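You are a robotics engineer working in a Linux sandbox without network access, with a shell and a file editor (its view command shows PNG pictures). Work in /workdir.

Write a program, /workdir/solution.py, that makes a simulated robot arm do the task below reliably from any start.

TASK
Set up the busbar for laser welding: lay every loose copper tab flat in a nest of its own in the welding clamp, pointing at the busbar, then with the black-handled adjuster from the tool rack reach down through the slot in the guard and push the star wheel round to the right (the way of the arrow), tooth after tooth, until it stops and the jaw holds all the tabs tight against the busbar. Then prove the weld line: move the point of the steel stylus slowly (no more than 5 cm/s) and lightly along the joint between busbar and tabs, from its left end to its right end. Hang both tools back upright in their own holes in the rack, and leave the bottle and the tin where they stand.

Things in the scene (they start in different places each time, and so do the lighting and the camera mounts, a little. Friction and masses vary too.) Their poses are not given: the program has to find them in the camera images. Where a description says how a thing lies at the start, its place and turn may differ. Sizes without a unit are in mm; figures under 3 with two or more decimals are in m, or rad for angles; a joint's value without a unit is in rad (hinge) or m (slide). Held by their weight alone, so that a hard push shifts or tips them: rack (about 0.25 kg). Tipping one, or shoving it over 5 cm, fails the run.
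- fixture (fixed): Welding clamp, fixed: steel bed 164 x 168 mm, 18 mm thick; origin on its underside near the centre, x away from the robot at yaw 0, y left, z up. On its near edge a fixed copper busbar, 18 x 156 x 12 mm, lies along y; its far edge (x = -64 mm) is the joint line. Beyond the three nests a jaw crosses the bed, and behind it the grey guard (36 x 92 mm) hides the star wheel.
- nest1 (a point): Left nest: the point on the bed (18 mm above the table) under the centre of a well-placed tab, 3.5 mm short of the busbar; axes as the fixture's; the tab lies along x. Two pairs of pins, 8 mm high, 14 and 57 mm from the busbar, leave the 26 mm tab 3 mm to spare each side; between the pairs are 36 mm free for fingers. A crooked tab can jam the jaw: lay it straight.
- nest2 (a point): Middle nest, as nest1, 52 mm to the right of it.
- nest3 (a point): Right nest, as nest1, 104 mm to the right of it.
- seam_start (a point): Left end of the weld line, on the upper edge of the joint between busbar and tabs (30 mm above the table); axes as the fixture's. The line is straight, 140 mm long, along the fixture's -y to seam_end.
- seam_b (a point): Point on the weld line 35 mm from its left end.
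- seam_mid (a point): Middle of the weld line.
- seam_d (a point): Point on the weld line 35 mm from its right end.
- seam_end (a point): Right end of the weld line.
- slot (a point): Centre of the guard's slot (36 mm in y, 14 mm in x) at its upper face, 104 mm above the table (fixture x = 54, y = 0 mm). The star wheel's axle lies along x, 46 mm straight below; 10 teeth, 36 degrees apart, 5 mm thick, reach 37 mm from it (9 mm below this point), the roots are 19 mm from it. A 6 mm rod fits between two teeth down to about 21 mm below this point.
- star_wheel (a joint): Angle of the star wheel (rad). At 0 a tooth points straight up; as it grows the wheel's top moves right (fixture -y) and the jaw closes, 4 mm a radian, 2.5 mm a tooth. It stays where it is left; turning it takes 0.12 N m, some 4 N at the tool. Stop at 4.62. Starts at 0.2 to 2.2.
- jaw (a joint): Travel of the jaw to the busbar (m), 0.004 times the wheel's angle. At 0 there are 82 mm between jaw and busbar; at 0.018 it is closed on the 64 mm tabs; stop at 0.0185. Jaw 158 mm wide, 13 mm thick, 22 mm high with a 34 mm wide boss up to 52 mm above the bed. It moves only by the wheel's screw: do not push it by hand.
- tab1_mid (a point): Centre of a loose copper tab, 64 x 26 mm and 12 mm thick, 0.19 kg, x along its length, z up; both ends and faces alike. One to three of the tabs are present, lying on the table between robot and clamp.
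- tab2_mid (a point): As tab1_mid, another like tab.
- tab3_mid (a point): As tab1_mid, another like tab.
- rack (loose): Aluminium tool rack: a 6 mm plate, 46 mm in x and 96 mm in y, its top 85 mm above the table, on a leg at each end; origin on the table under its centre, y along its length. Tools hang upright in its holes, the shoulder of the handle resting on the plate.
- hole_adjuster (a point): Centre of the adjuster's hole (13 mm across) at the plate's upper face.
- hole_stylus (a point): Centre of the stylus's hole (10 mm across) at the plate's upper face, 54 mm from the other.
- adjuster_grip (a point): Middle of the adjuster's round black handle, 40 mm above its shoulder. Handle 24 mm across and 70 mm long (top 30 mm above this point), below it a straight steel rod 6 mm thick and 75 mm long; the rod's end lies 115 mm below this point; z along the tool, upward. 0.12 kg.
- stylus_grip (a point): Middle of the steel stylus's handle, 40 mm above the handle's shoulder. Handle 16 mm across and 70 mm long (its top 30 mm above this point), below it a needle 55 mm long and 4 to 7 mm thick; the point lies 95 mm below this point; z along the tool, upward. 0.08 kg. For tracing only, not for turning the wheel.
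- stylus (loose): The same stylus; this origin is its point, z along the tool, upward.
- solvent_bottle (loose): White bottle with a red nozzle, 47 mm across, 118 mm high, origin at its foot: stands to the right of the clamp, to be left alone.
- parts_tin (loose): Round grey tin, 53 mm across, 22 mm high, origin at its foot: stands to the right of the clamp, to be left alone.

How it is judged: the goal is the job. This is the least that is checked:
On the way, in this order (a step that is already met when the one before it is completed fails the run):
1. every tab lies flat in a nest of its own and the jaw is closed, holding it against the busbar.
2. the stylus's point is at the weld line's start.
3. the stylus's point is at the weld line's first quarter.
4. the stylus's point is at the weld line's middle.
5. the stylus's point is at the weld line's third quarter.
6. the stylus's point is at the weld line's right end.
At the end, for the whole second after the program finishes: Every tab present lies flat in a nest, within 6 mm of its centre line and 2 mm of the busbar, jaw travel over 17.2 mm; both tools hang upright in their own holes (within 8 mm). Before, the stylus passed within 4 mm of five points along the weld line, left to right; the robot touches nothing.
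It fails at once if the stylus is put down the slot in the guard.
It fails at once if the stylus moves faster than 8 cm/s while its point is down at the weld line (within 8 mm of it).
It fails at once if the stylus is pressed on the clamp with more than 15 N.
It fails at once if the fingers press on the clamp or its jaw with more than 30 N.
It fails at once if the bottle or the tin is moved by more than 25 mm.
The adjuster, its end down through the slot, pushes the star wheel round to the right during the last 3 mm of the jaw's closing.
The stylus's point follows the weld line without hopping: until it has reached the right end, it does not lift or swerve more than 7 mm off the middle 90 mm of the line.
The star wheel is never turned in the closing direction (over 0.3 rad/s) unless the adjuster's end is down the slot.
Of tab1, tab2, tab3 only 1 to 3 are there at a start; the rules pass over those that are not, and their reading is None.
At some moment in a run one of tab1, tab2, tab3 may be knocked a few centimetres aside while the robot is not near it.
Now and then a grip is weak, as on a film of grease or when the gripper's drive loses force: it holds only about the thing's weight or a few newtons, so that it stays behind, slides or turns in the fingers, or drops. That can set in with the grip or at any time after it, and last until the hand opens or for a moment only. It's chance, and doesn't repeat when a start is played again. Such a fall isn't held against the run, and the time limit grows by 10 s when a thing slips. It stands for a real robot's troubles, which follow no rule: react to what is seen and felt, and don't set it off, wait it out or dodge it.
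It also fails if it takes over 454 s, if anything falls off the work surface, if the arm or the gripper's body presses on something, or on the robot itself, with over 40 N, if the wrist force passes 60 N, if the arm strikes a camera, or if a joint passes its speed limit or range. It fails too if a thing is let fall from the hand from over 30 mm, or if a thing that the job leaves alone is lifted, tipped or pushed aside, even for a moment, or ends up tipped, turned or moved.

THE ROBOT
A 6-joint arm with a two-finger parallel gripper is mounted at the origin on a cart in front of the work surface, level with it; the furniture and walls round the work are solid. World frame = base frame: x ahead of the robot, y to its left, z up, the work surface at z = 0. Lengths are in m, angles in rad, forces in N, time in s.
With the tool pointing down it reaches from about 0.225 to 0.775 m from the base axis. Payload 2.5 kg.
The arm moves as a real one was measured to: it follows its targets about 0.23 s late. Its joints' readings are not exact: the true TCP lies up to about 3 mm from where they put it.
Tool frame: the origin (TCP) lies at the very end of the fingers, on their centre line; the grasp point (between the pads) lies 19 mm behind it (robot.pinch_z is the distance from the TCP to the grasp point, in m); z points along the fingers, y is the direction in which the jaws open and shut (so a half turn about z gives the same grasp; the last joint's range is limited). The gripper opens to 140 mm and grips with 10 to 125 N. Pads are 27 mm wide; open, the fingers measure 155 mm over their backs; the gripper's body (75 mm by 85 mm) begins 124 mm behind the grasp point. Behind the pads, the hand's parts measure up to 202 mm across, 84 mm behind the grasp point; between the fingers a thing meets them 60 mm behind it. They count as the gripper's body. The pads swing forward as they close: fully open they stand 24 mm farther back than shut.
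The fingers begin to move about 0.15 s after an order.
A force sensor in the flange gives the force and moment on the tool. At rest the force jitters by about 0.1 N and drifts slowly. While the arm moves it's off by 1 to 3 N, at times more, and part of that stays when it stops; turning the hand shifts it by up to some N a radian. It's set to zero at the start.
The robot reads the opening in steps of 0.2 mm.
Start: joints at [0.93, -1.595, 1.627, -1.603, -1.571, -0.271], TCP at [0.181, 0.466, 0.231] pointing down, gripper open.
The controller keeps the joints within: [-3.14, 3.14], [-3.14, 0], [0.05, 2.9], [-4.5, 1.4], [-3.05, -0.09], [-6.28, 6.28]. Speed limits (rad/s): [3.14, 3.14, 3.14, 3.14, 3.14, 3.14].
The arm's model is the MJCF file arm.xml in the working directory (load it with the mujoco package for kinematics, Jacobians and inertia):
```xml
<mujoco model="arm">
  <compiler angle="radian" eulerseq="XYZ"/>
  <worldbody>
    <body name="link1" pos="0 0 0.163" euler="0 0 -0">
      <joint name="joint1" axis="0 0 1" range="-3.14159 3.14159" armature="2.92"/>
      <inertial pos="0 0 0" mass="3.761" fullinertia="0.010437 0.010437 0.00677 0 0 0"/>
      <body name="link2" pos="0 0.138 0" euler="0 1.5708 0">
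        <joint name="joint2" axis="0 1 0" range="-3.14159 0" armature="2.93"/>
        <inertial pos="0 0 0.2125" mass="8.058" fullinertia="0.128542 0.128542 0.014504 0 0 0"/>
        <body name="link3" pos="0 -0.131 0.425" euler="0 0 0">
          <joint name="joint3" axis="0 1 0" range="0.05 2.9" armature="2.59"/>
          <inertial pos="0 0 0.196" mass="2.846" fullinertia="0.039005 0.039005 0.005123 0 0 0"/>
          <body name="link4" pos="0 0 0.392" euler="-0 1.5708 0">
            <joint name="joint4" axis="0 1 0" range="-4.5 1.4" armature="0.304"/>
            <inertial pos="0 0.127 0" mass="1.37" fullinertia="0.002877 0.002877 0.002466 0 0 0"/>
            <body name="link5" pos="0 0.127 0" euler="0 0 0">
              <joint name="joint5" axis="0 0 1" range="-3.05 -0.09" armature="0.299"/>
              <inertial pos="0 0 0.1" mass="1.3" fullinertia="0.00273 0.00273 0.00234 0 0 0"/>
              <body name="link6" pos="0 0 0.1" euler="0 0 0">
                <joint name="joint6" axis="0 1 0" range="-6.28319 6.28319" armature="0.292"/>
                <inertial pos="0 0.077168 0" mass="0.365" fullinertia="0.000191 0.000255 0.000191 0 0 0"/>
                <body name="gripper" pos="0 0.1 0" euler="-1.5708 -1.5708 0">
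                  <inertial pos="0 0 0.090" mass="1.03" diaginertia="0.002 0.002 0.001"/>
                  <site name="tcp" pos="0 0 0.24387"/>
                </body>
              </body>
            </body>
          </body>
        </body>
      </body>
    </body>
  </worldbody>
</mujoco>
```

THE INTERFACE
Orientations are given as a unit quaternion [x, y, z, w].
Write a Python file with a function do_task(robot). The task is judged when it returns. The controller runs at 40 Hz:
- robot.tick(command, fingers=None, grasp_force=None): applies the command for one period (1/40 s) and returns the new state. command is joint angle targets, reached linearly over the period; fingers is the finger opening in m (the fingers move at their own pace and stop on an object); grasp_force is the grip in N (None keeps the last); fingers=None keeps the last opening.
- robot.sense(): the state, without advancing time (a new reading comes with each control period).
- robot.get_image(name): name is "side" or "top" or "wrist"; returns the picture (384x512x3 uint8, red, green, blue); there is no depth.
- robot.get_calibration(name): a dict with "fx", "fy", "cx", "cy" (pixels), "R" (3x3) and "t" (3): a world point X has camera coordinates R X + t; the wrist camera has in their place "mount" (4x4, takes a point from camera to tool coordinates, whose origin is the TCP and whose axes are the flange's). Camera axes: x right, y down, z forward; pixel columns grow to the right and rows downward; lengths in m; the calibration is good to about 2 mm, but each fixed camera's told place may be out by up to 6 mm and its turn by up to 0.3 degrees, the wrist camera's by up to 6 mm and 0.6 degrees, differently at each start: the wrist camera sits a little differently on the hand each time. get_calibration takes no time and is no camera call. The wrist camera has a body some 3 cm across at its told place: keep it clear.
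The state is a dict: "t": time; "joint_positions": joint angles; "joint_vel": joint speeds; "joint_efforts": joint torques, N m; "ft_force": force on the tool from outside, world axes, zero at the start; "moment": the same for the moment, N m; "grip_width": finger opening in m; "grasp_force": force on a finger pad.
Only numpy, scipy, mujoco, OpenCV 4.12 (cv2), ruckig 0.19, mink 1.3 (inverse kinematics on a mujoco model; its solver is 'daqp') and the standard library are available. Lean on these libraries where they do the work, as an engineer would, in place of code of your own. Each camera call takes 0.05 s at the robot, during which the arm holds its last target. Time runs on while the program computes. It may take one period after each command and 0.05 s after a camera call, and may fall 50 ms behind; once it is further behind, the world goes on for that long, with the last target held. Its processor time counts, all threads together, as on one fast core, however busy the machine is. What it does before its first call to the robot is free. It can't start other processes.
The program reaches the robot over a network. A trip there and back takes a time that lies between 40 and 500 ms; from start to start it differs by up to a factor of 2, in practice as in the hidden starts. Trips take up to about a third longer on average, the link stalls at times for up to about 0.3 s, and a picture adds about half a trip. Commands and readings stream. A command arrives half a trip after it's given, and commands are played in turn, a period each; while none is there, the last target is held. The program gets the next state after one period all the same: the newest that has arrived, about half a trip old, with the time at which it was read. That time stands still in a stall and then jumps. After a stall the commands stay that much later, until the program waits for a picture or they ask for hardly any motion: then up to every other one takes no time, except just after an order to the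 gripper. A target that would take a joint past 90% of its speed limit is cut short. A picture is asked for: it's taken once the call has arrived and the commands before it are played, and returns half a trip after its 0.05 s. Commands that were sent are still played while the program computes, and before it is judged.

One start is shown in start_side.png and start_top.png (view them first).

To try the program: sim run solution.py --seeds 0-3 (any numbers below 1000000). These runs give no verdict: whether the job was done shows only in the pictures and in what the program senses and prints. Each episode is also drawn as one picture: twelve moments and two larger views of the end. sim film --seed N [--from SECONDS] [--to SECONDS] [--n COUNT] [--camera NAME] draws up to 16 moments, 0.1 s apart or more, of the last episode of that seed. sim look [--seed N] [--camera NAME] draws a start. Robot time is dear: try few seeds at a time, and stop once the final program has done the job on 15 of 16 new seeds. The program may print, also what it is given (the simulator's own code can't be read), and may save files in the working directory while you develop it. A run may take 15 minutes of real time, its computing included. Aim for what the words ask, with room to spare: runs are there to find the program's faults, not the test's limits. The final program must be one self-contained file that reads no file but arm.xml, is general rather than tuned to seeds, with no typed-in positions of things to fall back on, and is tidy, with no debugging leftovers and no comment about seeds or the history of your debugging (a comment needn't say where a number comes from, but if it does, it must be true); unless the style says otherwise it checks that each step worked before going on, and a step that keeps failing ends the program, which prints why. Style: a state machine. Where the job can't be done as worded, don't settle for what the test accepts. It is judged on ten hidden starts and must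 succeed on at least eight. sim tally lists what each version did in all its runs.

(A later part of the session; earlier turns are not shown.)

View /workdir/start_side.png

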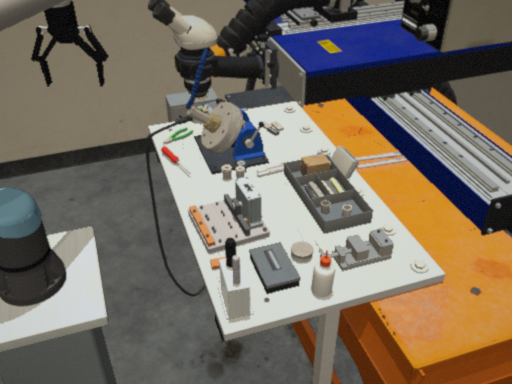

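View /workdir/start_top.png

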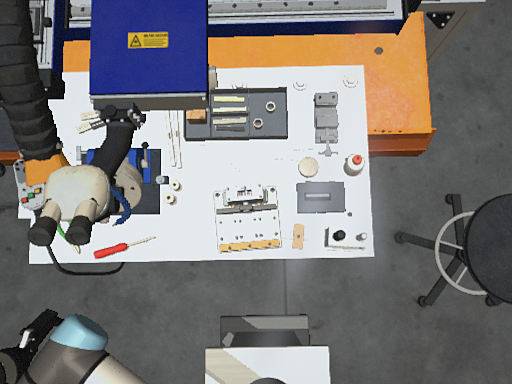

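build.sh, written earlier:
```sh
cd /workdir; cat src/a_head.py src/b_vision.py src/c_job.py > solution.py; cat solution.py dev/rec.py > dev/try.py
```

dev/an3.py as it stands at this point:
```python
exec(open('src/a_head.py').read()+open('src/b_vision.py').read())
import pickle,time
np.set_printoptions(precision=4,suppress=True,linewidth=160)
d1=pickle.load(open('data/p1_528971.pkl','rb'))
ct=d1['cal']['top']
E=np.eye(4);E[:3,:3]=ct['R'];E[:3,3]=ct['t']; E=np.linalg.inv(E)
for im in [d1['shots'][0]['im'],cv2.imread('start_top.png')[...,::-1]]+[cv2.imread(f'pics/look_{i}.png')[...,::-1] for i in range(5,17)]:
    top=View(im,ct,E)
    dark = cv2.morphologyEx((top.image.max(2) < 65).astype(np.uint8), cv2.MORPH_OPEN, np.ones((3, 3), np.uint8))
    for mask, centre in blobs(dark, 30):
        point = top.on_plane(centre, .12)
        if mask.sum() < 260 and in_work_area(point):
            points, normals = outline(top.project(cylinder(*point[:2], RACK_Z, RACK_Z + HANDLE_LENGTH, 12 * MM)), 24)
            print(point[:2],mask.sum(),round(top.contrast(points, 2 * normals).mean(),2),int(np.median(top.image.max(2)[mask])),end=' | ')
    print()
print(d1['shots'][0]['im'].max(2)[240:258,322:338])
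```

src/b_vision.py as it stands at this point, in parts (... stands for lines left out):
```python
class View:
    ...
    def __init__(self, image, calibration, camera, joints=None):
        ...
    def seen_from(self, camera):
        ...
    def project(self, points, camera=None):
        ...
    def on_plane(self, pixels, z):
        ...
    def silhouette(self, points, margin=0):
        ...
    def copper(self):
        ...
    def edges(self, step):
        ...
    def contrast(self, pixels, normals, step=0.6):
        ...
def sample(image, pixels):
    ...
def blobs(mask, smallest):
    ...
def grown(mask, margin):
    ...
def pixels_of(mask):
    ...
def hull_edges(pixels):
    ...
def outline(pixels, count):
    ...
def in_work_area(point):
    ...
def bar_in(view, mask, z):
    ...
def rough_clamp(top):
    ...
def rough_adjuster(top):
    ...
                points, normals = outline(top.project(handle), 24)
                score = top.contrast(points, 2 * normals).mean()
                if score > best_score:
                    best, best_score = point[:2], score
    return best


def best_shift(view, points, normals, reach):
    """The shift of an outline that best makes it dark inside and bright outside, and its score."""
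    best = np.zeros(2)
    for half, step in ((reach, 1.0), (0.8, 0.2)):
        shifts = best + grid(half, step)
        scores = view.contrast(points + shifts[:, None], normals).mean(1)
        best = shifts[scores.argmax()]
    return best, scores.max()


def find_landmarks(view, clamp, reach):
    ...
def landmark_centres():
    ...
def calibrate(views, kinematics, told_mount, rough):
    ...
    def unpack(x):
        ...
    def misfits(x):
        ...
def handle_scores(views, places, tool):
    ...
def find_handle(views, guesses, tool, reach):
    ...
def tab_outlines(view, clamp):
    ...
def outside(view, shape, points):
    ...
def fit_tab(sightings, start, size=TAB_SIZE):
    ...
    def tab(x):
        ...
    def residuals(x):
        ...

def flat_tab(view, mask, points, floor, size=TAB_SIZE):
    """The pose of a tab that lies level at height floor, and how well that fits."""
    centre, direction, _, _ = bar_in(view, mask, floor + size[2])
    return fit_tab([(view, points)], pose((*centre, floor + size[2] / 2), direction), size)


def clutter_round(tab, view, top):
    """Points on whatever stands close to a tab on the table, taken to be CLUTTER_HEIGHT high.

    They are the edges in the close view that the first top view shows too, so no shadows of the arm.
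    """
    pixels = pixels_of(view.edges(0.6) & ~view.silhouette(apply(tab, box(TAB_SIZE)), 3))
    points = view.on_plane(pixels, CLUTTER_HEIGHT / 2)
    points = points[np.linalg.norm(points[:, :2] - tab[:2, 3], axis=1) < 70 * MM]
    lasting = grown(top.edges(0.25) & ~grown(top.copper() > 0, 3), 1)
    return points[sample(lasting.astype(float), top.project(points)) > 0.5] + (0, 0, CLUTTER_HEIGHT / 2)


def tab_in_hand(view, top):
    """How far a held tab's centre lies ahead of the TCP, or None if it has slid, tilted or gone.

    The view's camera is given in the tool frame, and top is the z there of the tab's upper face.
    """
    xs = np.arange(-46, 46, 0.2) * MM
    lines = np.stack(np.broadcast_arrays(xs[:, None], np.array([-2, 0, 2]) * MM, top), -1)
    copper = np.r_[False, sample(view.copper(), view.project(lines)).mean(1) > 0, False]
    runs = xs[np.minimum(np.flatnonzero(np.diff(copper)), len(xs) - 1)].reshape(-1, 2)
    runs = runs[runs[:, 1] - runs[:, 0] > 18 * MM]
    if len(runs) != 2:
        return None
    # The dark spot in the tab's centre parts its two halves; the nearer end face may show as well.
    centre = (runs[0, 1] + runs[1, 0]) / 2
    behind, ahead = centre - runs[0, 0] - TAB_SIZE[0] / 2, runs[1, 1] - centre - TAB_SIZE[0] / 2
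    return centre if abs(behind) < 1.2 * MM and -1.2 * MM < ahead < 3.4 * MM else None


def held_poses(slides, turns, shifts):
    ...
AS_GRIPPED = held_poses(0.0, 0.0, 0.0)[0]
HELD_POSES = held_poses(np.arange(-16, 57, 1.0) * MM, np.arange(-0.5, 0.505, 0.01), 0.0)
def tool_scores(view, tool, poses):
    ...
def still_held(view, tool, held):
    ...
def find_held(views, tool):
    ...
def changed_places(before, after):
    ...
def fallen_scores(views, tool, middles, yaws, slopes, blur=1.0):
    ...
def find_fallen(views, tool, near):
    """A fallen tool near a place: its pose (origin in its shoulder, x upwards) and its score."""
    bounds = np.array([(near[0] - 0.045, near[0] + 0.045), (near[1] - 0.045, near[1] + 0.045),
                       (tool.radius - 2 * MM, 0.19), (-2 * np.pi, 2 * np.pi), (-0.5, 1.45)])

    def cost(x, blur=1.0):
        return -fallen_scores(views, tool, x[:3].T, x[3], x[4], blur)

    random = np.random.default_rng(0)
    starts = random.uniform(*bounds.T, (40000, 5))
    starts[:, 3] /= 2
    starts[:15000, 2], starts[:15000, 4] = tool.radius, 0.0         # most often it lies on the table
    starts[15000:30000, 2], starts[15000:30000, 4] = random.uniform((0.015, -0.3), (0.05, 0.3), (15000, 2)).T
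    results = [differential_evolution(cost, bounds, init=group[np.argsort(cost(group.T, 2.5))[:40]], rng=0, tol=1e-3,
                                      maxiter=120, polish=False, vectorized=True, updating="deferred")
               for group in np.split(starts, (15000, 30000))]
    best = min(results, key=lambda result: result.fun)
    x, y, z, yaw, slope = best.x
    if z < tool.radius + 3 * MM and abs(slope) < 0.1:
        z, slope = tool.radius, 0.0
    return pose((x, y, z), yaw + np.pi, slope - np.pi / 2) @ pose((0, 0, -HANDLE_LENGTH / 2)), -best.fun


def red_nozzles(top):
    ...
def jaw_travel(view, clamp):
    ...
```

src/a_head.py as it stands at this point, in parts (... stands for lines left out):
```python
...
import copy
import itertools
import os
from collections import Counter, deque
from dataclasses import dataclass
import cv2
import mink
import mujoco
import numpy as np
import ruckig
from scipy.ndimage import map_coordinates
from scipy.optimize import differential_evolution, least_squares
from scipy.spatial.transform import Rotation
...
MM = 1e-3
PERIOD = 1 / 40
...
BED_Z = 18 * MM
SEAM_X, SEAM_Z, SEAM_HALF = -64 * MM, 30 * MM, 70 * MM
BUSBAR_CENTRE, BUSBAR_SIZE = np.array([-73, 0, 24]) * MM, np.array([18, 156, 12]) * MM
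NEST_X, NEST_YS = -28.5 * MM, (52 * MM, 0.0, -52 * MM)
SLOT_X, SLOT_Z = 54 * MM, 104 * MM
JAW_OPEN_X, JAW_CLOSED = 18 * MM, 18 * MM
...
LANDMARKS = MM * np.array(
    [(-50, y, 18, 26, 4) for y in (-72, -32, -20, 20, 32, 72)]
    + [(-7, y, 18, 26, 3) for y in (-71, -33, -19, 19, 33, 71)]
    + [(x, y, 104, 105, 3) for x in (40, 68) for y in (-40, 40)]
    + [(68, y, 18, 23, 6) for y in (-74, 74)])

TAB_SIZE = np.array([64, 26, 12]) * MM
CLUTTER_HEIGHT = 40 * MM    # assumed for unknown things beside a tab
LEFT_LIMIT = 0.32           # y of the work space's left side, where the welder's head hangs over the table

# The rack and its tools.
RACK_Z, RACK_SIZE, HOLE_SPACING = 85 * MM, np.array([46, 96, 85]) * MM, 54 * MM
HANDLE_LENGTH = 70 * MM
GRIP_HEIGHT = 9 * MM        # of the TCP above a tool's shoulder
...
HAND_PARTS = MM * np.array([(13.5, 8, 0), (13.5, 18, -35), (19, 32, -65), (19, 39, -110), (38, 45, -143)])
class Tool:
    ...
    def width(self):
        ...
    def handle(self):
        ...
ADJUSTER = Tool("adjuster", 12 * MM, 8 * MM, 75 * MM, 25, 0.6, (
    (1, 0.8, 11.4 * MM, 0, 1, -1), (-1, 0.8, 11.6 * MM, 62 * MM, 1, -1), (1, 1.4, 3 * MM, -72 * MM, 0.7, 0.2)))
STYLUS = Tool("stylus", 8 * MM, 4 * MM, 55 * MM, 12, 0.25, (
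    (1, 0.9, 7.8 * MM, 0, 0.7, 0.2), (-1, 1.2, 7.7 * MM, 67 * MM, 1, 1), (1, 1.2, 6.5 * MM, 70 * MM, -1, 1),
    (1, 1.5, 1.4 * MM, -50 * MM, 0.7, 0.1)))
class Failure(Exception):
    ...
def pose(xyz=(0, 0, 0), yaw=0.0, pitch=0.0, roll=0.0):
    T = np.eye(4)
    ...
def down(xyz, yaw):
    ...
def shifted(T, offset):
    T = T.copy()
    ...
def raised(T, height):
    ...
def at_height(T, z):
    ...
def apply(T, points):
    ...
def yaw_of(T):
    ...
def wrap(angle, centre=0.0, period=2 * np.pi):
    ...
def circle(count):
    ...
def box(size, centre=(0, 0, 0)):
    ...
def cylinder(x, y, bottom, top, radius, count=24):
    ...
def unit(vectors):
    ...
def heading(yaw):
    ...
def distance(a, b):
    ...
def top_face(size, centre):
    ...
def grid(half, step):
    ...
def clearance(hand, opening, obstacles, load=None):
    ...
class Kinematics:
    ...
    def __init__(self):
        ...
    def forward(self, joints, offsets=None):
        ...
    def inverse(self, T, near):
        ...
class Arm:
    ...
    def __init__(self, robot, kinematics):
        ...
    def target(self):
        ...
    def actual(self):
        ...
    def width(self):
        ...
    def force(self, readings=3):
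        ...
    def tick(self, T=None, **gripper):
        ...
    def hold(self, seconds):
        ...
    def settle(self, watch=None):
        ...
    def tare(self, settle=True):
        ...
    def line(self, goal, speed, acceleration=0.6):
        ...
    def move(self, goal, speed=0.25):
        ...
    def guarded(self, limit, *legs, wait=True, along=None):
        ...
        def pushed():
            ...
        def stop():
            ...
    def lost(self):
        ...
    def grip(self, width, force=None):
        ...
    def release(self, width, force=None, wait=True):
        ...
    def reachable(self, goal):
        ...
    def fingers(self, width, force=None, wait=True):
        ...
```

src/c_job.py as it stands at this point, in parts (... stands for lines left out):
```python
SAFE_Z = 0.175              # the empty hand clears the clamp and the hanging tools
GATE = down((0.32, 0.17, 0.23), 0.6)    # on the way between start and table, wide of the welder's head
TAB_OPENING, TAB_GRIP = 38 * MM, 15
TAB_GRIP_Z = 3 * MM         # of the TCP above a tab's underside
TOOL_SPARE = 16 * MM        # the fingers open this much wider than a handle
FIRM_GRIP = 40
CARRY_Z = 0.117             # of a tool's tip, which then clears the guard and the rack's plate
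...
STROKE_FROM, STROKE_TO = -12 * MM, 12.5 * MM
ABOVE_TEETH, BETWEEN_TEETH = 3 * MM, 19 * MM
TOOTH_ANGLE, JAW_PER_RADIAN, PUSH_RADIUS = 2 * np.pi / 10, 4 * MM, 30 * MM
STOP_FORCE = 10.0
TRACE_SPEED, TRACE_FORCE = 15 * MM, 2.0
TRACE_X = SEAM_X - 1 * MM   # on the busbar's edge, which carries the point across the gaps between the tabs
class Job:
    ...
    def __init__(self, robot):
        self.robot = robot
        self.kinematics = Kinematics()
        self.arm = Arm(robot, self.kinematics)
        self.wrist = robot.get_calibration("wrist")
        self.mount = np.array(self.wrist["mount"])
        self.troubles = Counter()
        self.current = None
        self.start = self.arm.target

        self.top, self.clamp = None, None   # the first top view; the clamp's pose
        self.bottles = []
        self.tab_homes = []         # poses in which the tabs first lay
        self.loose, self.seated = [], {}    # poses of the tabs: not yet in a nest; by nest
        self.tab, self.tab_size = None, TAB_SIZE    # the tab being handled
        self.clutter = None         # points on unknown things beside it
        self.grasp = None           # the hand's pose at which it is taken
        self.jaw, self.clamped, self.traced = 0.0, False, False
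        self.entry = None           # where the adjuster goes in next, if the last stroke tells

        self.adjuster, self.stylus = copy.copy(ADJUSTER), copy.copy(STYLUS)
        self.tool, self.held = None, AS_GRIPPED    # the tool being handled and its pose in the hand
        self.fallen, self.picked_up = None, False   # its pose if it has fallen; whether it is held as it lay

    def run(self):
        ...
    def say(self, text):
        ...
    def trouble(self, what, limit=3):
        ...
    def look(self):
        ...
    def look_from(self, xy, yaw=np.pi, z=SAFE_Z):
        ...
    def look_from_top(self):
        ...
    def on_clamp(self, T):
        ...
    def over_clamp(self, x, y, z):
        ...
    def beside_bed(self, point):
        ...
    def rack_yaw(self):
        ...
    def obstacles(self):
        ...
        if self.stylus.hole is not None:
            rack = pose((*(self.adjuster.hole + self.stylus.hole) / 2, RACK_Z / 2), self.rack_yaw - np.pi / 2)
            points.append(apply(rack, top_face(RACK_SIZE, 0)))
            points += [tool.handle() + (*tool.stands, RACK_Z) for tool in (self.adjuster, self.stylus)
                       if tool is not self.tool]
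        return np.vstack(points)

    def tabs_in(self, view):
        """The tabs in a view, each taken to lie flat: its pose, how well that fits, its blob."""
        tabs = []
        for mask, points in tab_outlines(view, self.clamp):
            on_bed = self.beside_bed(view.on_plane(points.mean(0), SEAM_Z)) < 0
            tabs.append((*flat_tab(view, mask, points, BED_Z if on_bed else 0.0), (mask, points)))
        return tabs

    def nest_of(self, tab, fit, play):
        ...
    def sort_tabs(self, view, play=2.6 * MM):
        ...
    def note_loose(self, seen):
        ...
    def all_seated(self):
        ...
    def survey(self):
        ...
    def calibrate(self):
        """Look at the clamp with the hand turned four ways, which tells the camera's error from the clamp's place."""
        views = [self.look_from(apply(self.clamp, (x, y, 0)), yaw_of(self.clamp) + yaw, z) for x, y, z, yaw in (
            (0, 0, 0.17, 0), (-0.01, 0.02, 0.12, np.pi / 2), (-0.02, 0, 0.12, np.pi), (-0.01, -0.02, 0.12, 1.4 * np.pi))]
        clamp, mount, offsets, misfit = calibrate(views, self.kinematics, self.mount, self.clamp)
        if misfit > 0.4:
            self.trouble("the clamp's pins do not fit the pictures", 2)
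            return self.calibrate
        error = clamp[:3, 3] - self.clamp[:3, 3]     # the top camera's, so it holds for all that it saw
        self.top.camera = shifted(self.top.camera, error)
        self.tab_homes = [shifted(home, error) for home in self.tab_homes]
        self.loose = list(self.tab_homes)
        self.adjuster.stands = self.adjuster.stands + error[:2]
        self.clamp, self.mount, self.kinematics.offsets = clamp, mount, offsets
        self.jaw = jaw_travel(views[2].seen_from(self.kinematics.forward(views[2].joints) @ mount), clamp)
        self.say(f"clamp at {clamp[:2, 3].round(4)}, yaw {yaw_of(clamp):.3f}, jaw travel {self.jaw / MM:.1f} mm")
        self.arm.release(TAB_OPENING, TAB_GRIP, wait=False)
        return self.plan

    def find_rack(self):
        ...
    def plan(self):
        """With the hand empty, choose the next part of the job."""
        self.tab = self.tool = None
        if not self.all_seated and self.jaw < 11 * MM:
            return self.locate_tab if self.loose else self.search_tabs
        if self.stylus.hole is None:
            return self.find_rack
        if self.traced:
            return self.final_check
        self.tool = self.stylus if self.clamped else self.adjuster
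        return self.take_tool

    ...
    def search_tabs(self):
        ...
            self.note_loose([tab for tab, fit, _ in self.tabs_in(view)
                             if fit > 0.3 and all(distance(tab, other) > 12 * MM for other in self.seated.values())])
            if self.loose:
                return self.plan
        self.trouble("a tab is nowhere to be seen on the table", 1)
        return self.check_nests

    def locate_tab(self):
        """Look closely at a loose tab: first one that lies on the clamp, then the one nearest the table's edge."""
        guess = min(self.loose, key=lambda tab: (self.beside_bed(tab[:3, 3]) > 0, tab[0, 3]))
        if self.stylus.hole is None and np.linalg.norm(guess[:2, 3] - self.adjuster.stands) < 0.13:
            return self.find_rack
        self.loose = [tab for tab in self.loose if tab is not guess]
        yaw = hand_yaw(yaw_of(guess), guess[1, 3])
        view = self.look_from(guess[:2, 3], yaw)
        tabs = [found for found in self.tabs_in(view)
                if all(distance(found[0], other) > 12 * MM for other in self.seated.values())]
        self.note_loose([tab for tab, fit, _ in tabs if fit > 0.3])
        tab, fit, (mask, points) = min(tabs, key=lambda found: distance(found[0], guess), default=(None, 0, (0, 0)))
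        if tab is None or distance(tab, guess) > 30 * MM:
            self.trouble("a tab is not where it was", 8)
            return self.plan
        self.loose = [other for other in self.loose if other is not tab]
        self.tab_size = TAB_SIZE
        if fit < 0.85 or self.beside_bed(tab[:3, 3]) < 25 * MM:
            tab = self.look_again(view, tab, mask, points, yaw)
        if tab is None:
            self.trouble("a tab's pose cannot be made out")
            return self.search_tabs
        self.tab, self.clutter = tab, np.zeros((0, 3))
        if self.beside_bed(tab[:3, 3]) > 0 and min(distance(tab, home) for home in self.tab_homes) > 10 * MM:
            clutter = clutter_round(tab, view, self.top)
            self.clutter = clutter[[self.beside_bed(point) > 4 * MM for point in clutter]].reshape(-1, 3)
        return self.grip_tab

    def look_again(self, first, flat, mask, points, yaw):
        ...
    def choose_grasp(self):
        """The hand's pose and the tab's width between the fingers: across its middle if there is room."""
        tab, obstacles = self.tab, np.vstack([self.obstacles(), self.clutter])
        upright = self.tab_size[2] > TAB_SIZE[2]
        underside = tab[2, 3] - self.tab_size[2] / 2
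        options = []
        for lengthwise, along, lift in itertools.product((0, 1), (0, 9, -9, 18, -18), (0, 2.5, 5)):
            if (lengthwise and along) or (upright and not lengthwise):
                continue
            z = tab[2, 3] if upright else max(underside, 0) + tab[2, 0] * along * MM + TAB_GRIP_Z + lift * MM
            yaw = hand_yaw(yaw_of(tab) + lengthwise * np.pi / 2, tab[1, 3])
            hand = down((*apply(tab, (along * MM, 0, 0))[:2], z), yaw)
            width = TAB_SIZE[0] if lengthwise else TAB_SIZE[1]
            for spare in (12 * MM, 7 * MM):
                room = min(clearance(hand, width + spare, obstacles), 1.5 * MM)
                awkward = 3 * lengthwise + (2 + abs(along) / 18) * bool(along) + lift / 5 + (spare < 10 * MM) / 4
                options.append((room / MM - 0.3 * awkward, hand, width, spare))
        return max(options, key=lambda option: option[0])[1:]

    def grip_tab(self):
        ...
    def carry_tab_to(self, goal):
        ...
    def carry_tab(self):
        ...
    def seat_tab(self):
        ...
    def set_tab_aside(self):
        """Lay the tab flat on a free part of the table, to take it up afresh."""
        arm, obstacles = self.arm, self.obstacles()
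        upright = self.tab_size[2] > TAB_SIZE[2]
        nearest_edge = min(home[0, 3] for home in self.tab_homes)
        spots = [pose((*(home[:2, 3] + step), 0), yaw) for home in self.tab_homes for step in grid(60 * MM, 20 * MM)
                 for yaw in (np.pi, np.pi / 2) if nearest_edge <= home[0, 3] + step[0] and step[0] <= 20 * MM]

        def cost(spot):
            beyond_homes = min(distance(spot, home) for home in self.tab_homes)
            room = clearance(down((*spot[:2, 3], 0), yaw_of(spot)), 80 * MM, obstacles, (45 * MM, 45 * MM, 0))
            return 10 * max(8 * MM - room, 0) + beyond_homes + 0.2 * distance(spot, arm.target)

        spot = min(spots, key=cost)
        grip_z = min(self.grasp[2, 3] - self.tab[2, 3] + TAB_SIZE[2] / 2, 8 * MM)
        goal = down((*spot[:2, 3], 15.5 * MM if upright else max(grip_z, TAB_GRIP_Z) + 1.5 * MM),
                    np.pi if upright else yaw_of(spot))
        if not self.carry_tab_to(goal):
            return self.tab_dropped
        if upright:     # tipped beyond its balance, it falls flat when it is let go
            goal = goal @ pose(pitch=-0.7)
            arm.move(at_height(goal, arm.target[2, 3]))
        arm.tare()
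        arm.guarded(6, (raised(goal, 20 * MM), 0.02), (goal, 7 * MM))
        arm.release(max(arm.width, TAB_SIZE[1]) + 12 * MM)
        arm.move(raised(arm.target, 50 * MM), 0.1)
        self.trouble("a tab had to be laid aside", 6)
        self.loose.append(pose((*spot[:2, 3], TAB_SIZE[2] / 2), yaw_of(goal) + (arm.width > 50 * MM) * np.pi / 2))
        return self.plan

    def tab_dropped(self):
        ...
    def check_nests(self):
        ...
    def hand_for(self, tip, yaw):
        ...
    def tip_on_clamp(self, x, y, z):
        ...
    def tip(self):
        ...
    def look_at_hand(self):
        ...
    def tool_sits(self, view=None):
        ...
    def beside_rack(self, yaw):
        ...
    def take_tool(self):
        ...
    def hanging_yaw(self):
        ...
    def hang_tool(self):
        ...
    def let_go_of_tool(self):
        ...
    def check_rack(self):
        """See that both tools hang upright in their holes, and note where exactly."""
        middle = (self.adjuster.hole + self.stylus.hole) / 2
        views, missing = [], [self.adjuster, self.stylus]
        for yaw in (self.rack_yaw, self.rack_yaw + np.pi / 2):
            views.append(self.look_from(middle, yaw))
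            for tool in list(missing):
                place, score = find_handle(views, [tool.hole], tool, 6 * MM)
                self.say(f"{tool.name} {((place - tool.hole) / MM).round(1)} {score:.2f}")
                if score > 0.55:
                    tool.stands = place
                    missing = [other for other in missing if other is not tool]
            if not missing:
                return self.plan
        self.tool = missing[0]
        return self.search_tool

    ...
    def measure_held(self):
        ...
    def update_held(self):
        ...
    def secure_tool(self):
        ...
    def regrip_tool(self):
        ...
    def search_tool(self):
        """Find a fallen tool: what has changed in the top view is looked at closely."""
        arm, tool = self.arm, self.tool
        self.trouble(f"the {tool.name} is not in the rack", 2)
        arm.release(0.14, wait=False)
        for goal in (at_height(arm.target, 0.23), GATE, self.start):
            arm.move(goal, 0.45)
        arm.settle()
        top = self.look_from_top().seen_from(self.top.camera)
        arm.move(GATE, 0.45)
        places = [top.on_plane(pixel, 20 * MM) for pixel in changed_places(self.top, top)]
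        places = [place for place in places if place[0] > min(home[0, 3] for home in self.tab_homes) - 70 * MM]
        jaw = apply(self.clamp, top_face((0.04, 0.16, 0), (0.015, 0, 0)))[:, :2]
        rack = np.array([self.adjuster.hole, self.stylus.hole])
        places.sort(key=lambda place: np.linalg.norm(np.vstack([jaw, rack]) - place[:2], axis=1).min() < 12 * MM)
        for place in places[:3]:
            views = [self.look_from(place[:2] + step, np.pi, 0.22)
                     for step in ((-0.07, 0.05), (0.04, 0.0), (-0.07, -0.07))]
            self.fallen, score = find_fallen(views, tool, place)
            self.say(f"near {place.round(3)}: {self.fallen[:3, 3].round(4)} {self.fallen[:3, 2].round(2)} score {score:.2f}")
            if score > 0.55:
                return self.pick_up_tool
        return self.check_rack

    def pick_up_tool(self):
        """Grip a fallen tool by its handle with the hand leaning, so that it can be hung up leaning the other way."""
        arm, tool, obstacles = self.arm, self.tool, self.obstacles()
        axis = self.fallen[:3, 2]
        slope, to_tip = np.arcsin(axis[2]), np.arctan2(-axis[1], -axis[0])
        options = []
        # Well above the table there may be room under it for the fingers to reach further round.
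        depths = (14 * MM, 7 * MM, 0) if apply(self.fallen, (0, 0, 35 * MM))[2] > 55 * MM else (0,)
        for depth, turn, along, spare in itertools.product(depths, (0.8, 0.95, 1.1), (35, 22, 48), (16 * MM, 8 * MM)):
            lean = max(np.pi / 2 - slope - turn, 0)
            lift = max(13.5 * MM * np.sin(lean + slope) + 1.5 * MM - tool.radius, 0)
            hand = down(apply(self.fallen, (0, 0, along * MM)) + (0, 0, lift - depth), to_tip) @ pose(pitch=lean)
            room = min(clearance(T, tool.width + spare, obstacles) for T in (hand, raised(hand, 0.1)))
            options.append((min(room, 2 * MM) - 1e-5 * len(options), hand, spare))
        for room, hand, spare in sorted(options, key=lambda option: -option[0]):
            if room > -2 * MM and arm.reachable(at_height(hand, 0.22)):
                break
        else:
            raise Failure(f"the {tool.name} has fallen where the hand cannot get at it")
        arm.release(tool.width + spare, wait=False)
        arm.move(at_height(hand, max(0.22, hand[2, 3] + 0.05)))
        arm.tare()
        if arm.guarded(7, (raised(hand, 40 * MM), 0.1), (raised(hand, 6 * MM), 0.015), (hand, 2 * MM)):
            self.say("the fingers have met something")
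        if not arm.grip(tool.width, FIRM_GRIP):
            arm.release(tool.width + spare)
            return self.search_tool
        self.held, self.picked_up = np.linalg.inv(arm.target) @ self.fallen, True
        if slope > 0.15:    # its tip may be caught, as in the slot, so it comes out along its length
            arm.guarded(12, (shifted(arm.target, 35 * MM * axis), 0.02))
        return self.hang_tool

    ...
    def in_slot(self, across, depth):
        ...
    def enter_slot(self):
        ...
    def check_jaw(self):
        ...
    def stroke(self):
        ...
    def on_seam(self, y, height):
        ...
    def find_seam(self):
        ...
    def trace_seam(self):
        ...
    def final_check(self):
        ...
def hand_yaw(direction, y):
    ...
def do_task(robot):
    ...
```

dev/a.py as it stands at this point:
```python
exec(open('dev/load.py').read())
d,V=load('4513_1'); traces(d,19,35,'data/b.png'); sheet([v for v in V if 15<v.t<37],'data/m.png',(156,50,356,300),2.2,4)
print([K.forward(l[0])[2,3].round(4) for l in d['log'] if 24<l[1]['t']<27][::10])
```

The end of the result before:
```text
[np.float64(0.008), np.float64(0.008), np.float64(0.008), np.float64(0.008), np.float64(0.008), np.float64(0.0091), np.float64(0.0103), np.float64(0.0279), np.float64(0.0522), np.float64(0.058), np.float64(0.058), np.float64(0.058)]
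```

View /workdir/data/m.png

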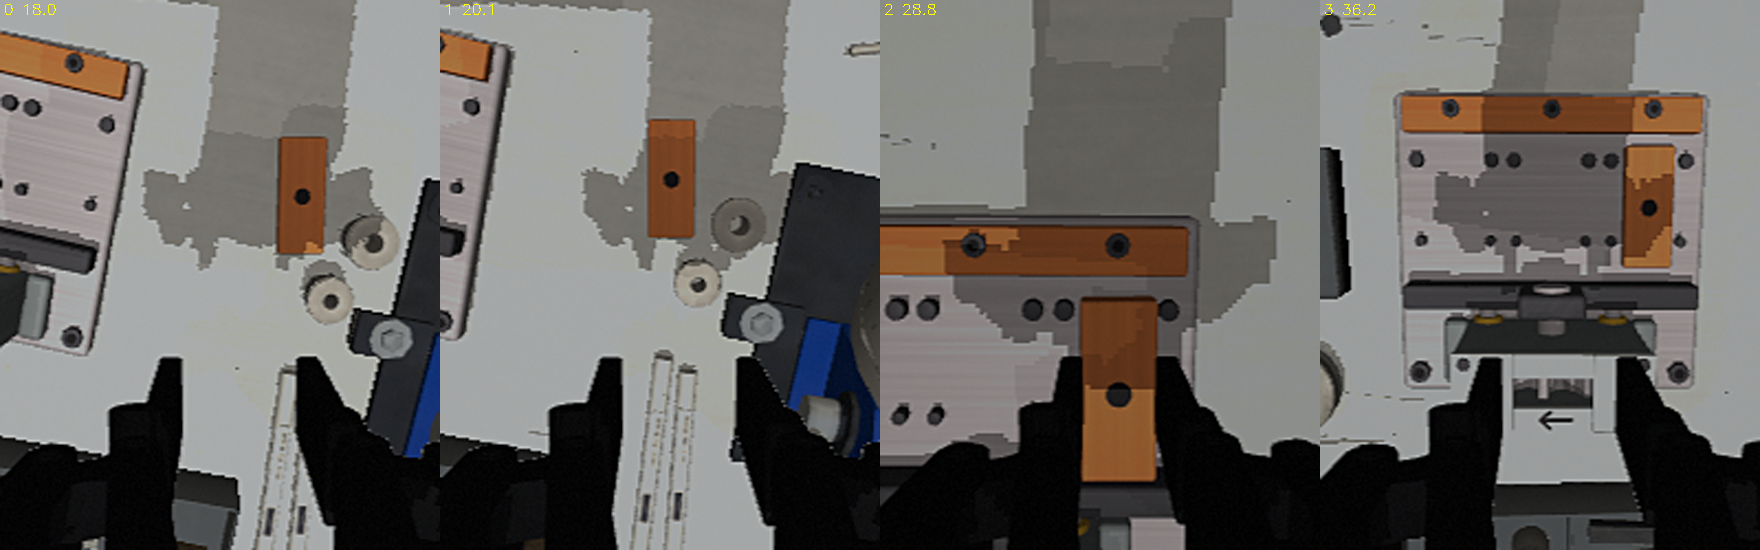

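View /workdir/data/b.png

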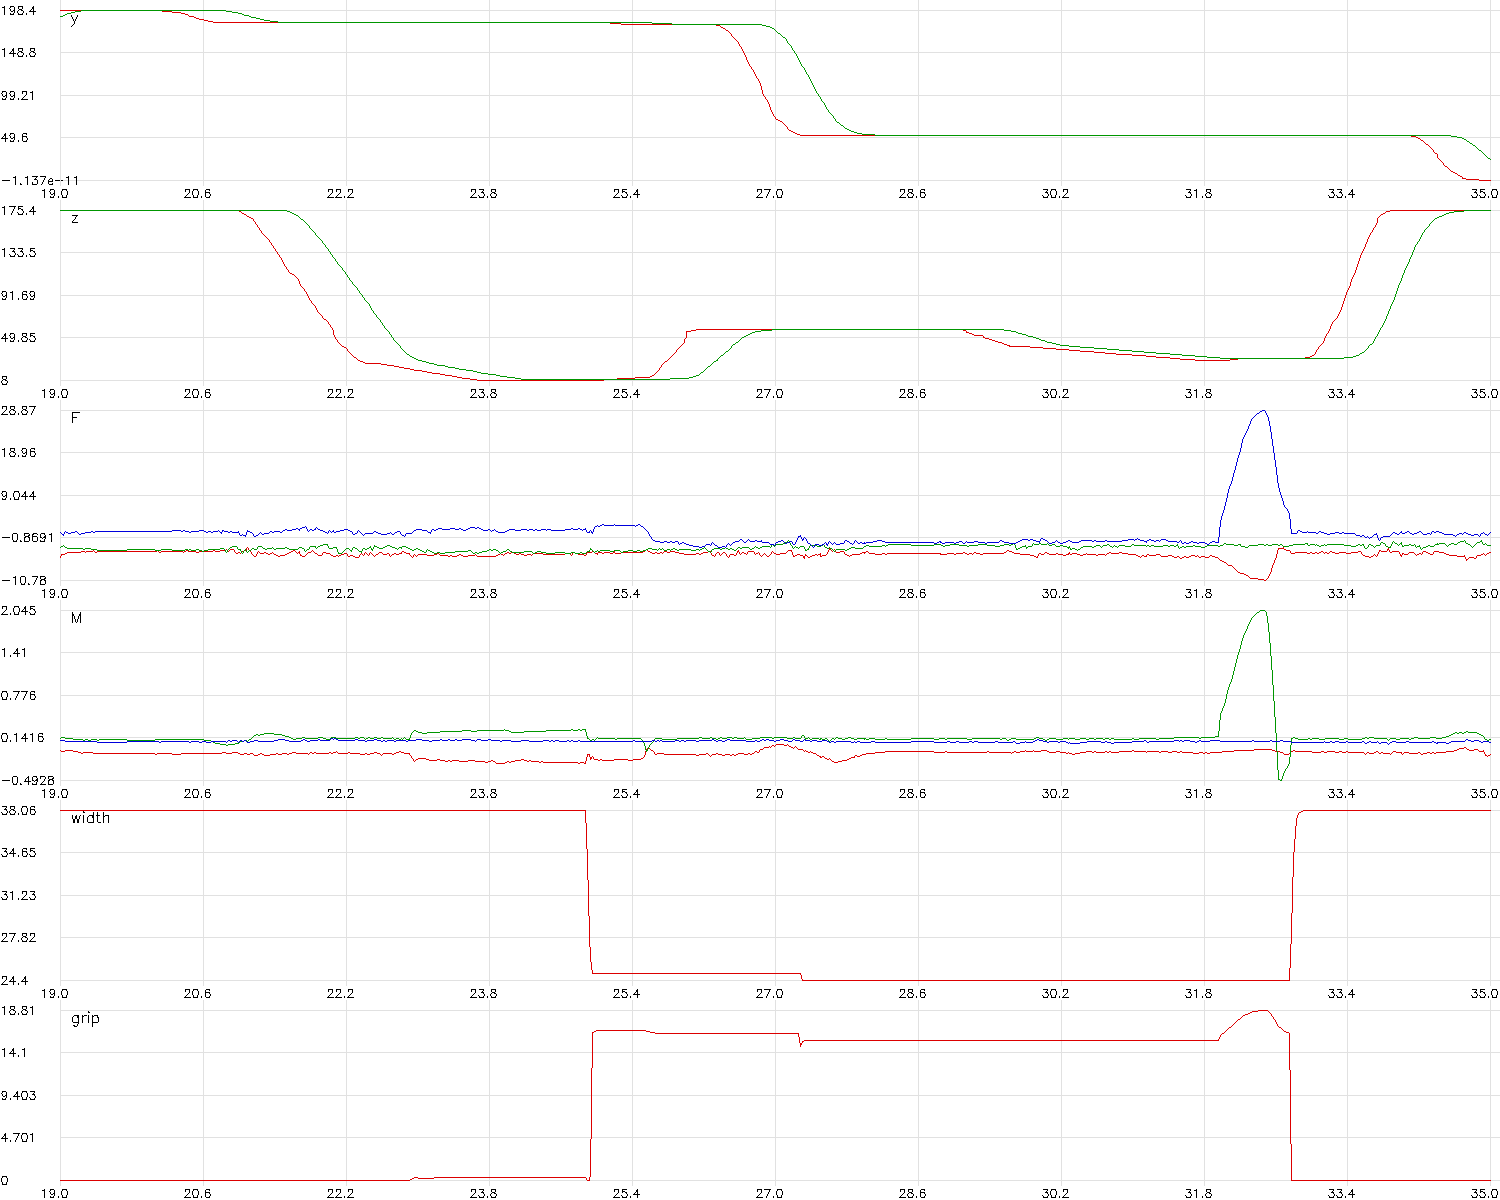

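```bash
cd /workdir; python3 - <<'E'
s=open('src/b_vision.py').read()
a=s.index("def clutter_round"); b=s.index("def tab_in_hand(")
s=s[:a]+'''def clutter_round(shape, view, top):
    """Points on whatever stands close to a convex shape on the table, taken to be CLUTTER_HEIGHT high.

    They are the strong edges in the close view that the first top view shows too, so no shadows of the arm.
    """
    points = view.on_plane(pixels_of(view.edges(0.6) & ~view.silhouette(shape, 3)), CLUTTER_HEIGHT / 2)
    points = points[np.linalg.norm(points - shape.mean(0), axis=1) < 80 * MM]
    lasting = grown(top.edges(0.25) & ~grown(top.copper() > 0, 3), 1)
    return points[sample(lasting.astype(float), top.project(points)) > 0.5] + (0, 0, CLUTTER_HEIGHT / 2)


'''+s[b:]
s=s.replace('''def best_shift(''','''def table_edge(top, clamp):
    """The x at which the bright table begins, in front of the clamp."""
    xs, ys = np.arange(0.25, clamp[0, 3], 2 * MM), clamp[1, 3] + np.linspace(-0.15, 0.15, 21)
    brightness = sample(top.image.mean(2), top.project(np.stack(np.broadcast_arrays(xs, ys[:, None], 0.0), -1)))
    return np.median(xs[np.argmax(brightness > 0.7 * np.percentile(brightness, 90), axis=1)])


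def best_shift(''')
s=s.replace("if z < tool.radius + 3 * MM and abs(slope) < 0.1:","if z < tool.radius + 6 * MM and abs(slope) < 0.15:")
open('src/b_vision.py','w').write(s)
s=open('src/a_head.py').read()
s=s.replace("CLUTTER_HEIGHT = 40 * MM    # assumed for unknown things beside a tab","CLUTTER_HEIGHT = 32 * MM    # assumed for unknown things on the table\nCLUTTER_MARGIN = 8 * MM     # by which they may reach beyond the edges that show")
open('src/a_head.py','w').write(s)
s=open('src/c_job.py').read()
s=s.replace('''            clutter = clutter_round(tab, view, self.top)
            self.clutter = clutter[[self.beside_bed(point) > 4 * MM for point in clutter]].reshape(-1, 3)
''','''            self.clutter = self.unknown_things(apply(tab, box(self.tab_size)), view)
''')
s=s.replace('''    def tabs_in(self, view):''','''    def unknown_things(self, shape, view):
        """Obstacle points for what stands round a shape, other than the clamp and the table's edge."""
        cells = np.unique(np.round(clutter_round(shape, view, self.top) / (2 * MM)), axis=0) * 2 * MM
        points = [point for point in cells if point[0] > self.edge + 12 * MM and self.beside_bed(point) > 5 * MM]
        return (np.reshape(points, (-1, 1, 3)) + np.c_[circle(8) * CLUTTER_MARGIN, np.zeros(8)]).reshape(-1, 3)

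    def tabs_in(self, view):''')
s=s.replace('''        self.clamp, self.mount, self.kinematics.offsets = clamp, mount, offsets
''','''        self.clamp, self.mount, self.kinematics.offsets = clamp, mount, offsets
        self.edge = table_edge(self.top, clamp)
''').replace('''        self.bottles = []
''','''        self.edge, self.bottles = None, []  # x of the table's near edge; where the bottle stands
''')
s=s.replace('''        tab, obstacles = self.tab, np.vstack([self.obstacles(), self.clutter])
''','''        tab, obstacles = self.tab, self.obstacles()
''')
s=s.replace('''        for lengthwise, along, lift in itertools.product((0, 1), (0, 9, -9, 18, -18), (0, 2.5, 5)):''','''        lifts = (0, 2.5, 5) if underside > 3 * MM else (0,)     # on the clamp the fingers may have to stay above pins
        for lengthwise, along, lift in itertools.product((0, 1), (0, 9, -9, 18, -18), lifts):''')
s=s.replace('''                room = min(clearance(hand, width + spare, obstacles), 1.5 * MM)
''','''                room = self.room(hand, width + spare, obstacles)
''')
s=s.replace('''    def unknown_things(''','''    def room(self, hand, opening, obstacles):
        """How much room a grasp has, up to what is enough; what is only suspected counts for less."""
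        room = min(clearance(hand, opening, obstacles), 1.5 * MM)
        if len(self.clutter):
            crowded = [clearance(hand, opening + extra, self.clutter) < 0 for extra in (-CLUTTER_MARGIN, 0)]
            sideways = [clearance(hand @ pose((x, 0, 0)), opening, self.clutter) < 0 for x in (-4 * MM, 4 * MM)]
            room -= 1.2 * MM * sum(crowded) + 0.1 * MM * sum(sideways)
        return room

    def unknown_things(''')
s=s.replace('''        nearest_edge = min(home[0, 3] for home in self.tab_homes)
''','').replace("if nearest_edge <= home[0, 3] + step[0] and step[0] <= 20 * MM]","if self.edge + 38 * MM < home[0, 3] + step[0] and step[0] <= 20 * MM]")
s=s.replace("if place[0] > min(home[0, 3] for home in self.tab_homes) - 70 * MM]","if place[0] > self.edge - 10 * MM]")
s=s.replace('''        arm.release(0.14, wait=False)
        for goal in (at_height(arm.target, 0.23), GATE, self.start):''','''        arm.move(at_height(arm.target, 0.23))
        arm.release(0.14, wait=False)
        for goal in (GATE, self.start):''')
s=s.replace('''            if score > 0.55:
                return self.pick_up_tool''','''            if score > 0.55:
                shape = apply(self.fallen, np.vstack([tool.handle(), (0, 0, -tool.shank)]))
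                self.clutter = self.unknown_things(shape, min(views, key=lambda view: distance(view.camera, self.fallen)))
                return self.pick_up_tool''')
s=s.replace('''            room = min(clearance(T, tool.width + spare, obstacles) for T in (hand, raised(hand, 0.1)))
            options.append((min(room, 2 * MM) - 1e-5 * len(options), hand, spare))''','''            room = min(self.room(T, tool.width + spare, obstacles) for T in (hand, raised(hand, 0.1)))
            options.append((room - 1e-5 * len(options), hand, spare))''')
s=s.replace('''(raised(hand, 40 * MM), 0.1), (raised(hand, 6 * MM), 0.015), (hand, 2 * MM)):''','''(raised(hand, 35 * MM), 0.1), (raised(hand, 4 * MM), 0.015 if room > 0 else 3 * MM),
                       (hand, 2 * MM)):''').replace("if room > -2 * MM and arm.reachable","if room > -3 * MM and arm.reachable")
open('src/c_job.py','w').write(s)
E
sh dev/build.sh; cat > dev/a.py <<'E'
exec(open('dev/load.py').read())
sel=[]
for key,t in (('14246_0',61.5),('21176_1',82),('4513_1',20.1),('1588_0',82.6),('589_0',42.1),('33644_1',116)):
    d,V=load(key); j=job(d); ct=d['cal']['top'];E=np.eye(4);E[:3,:3]=ct['R'];E[:3,3]=ct['t']; top=View(d['shots'][0]['im'],ct,np.linalg.inv(E))
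    err=d['clamp'][:3,3]-rough_clamp(top)[:3,3]; top.camera=shifted(top.camera,err); j.top=top; j.edge=table_edge(top,j.clamp)
    v=min([v for v in V if v.state=='locate_tab'],key=lambda v:abs(v.t-t)); tab=min([f[0] for f in j.tabs_in(v)],key=lambda T:distance(T,v.camera))
    v.c=j.unknown_things(apply(tab,box(TAB_SIZE)),v); j.tab=tab; j.clutter=v.c; j.adjuster.stands,j.stylus.stands=d['holes']; t0=time.time(); g=j.choose_grasp(); print(j.edge,len(v.c),(np.linalg.inv(tab)@g[0])[:3,3]*1000,g[1:],time.time()-t0); sel.append(v); v.g=g
def draw(v,im,f):
    for u in f(v.project(v.c-(0,0,.016))): cv2.circle(im,tuple(u),1,(0,255,0),-1)
    for s in (1,-1): cv2.polylines(im,[f(hull_edges(v.project(apply(v.g[0],box(np.array([.027,.008,0]),(0,s*(v.g[1]+v.g[2]+.008)/2,-.013)))))[0])],True,(0,0,255))
sheet(sel,'data/m.png',(190,70,350,210),3.5,3,draw)
E
python3 dev/a.py
```

View /workdir/data/m.png

```text
0.3780000000000001 2240 [ 0.  0. -3.] (np.float64(0.026000000000000002), 0.007) 0.19951581954956055
0.3760000000000001 416 [ 0.  0. -3.] (np.float64(0.026000000000000002), 0.012) 0.09729766845703125
0.3780000000000001 1504 [ 0. -0. -3.] (np.float64(0.026000000000000002), 0.007) 0.10911226272583008
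0.3780000000000001 1680 [ 0.  0. -3.] (np.float64(0.026000000000000002), 0.012) 0.14017415046691895
0.3780000000000001 0 [ 0.  0. -3.] (np.float64(0.026000000000000002), 0.012) 0.05347299575805664
0.3780000000000001 0 [-0.  0. -3.] (np.float64(0.026000000000000002), 0.012) 0.04378390312194824
```

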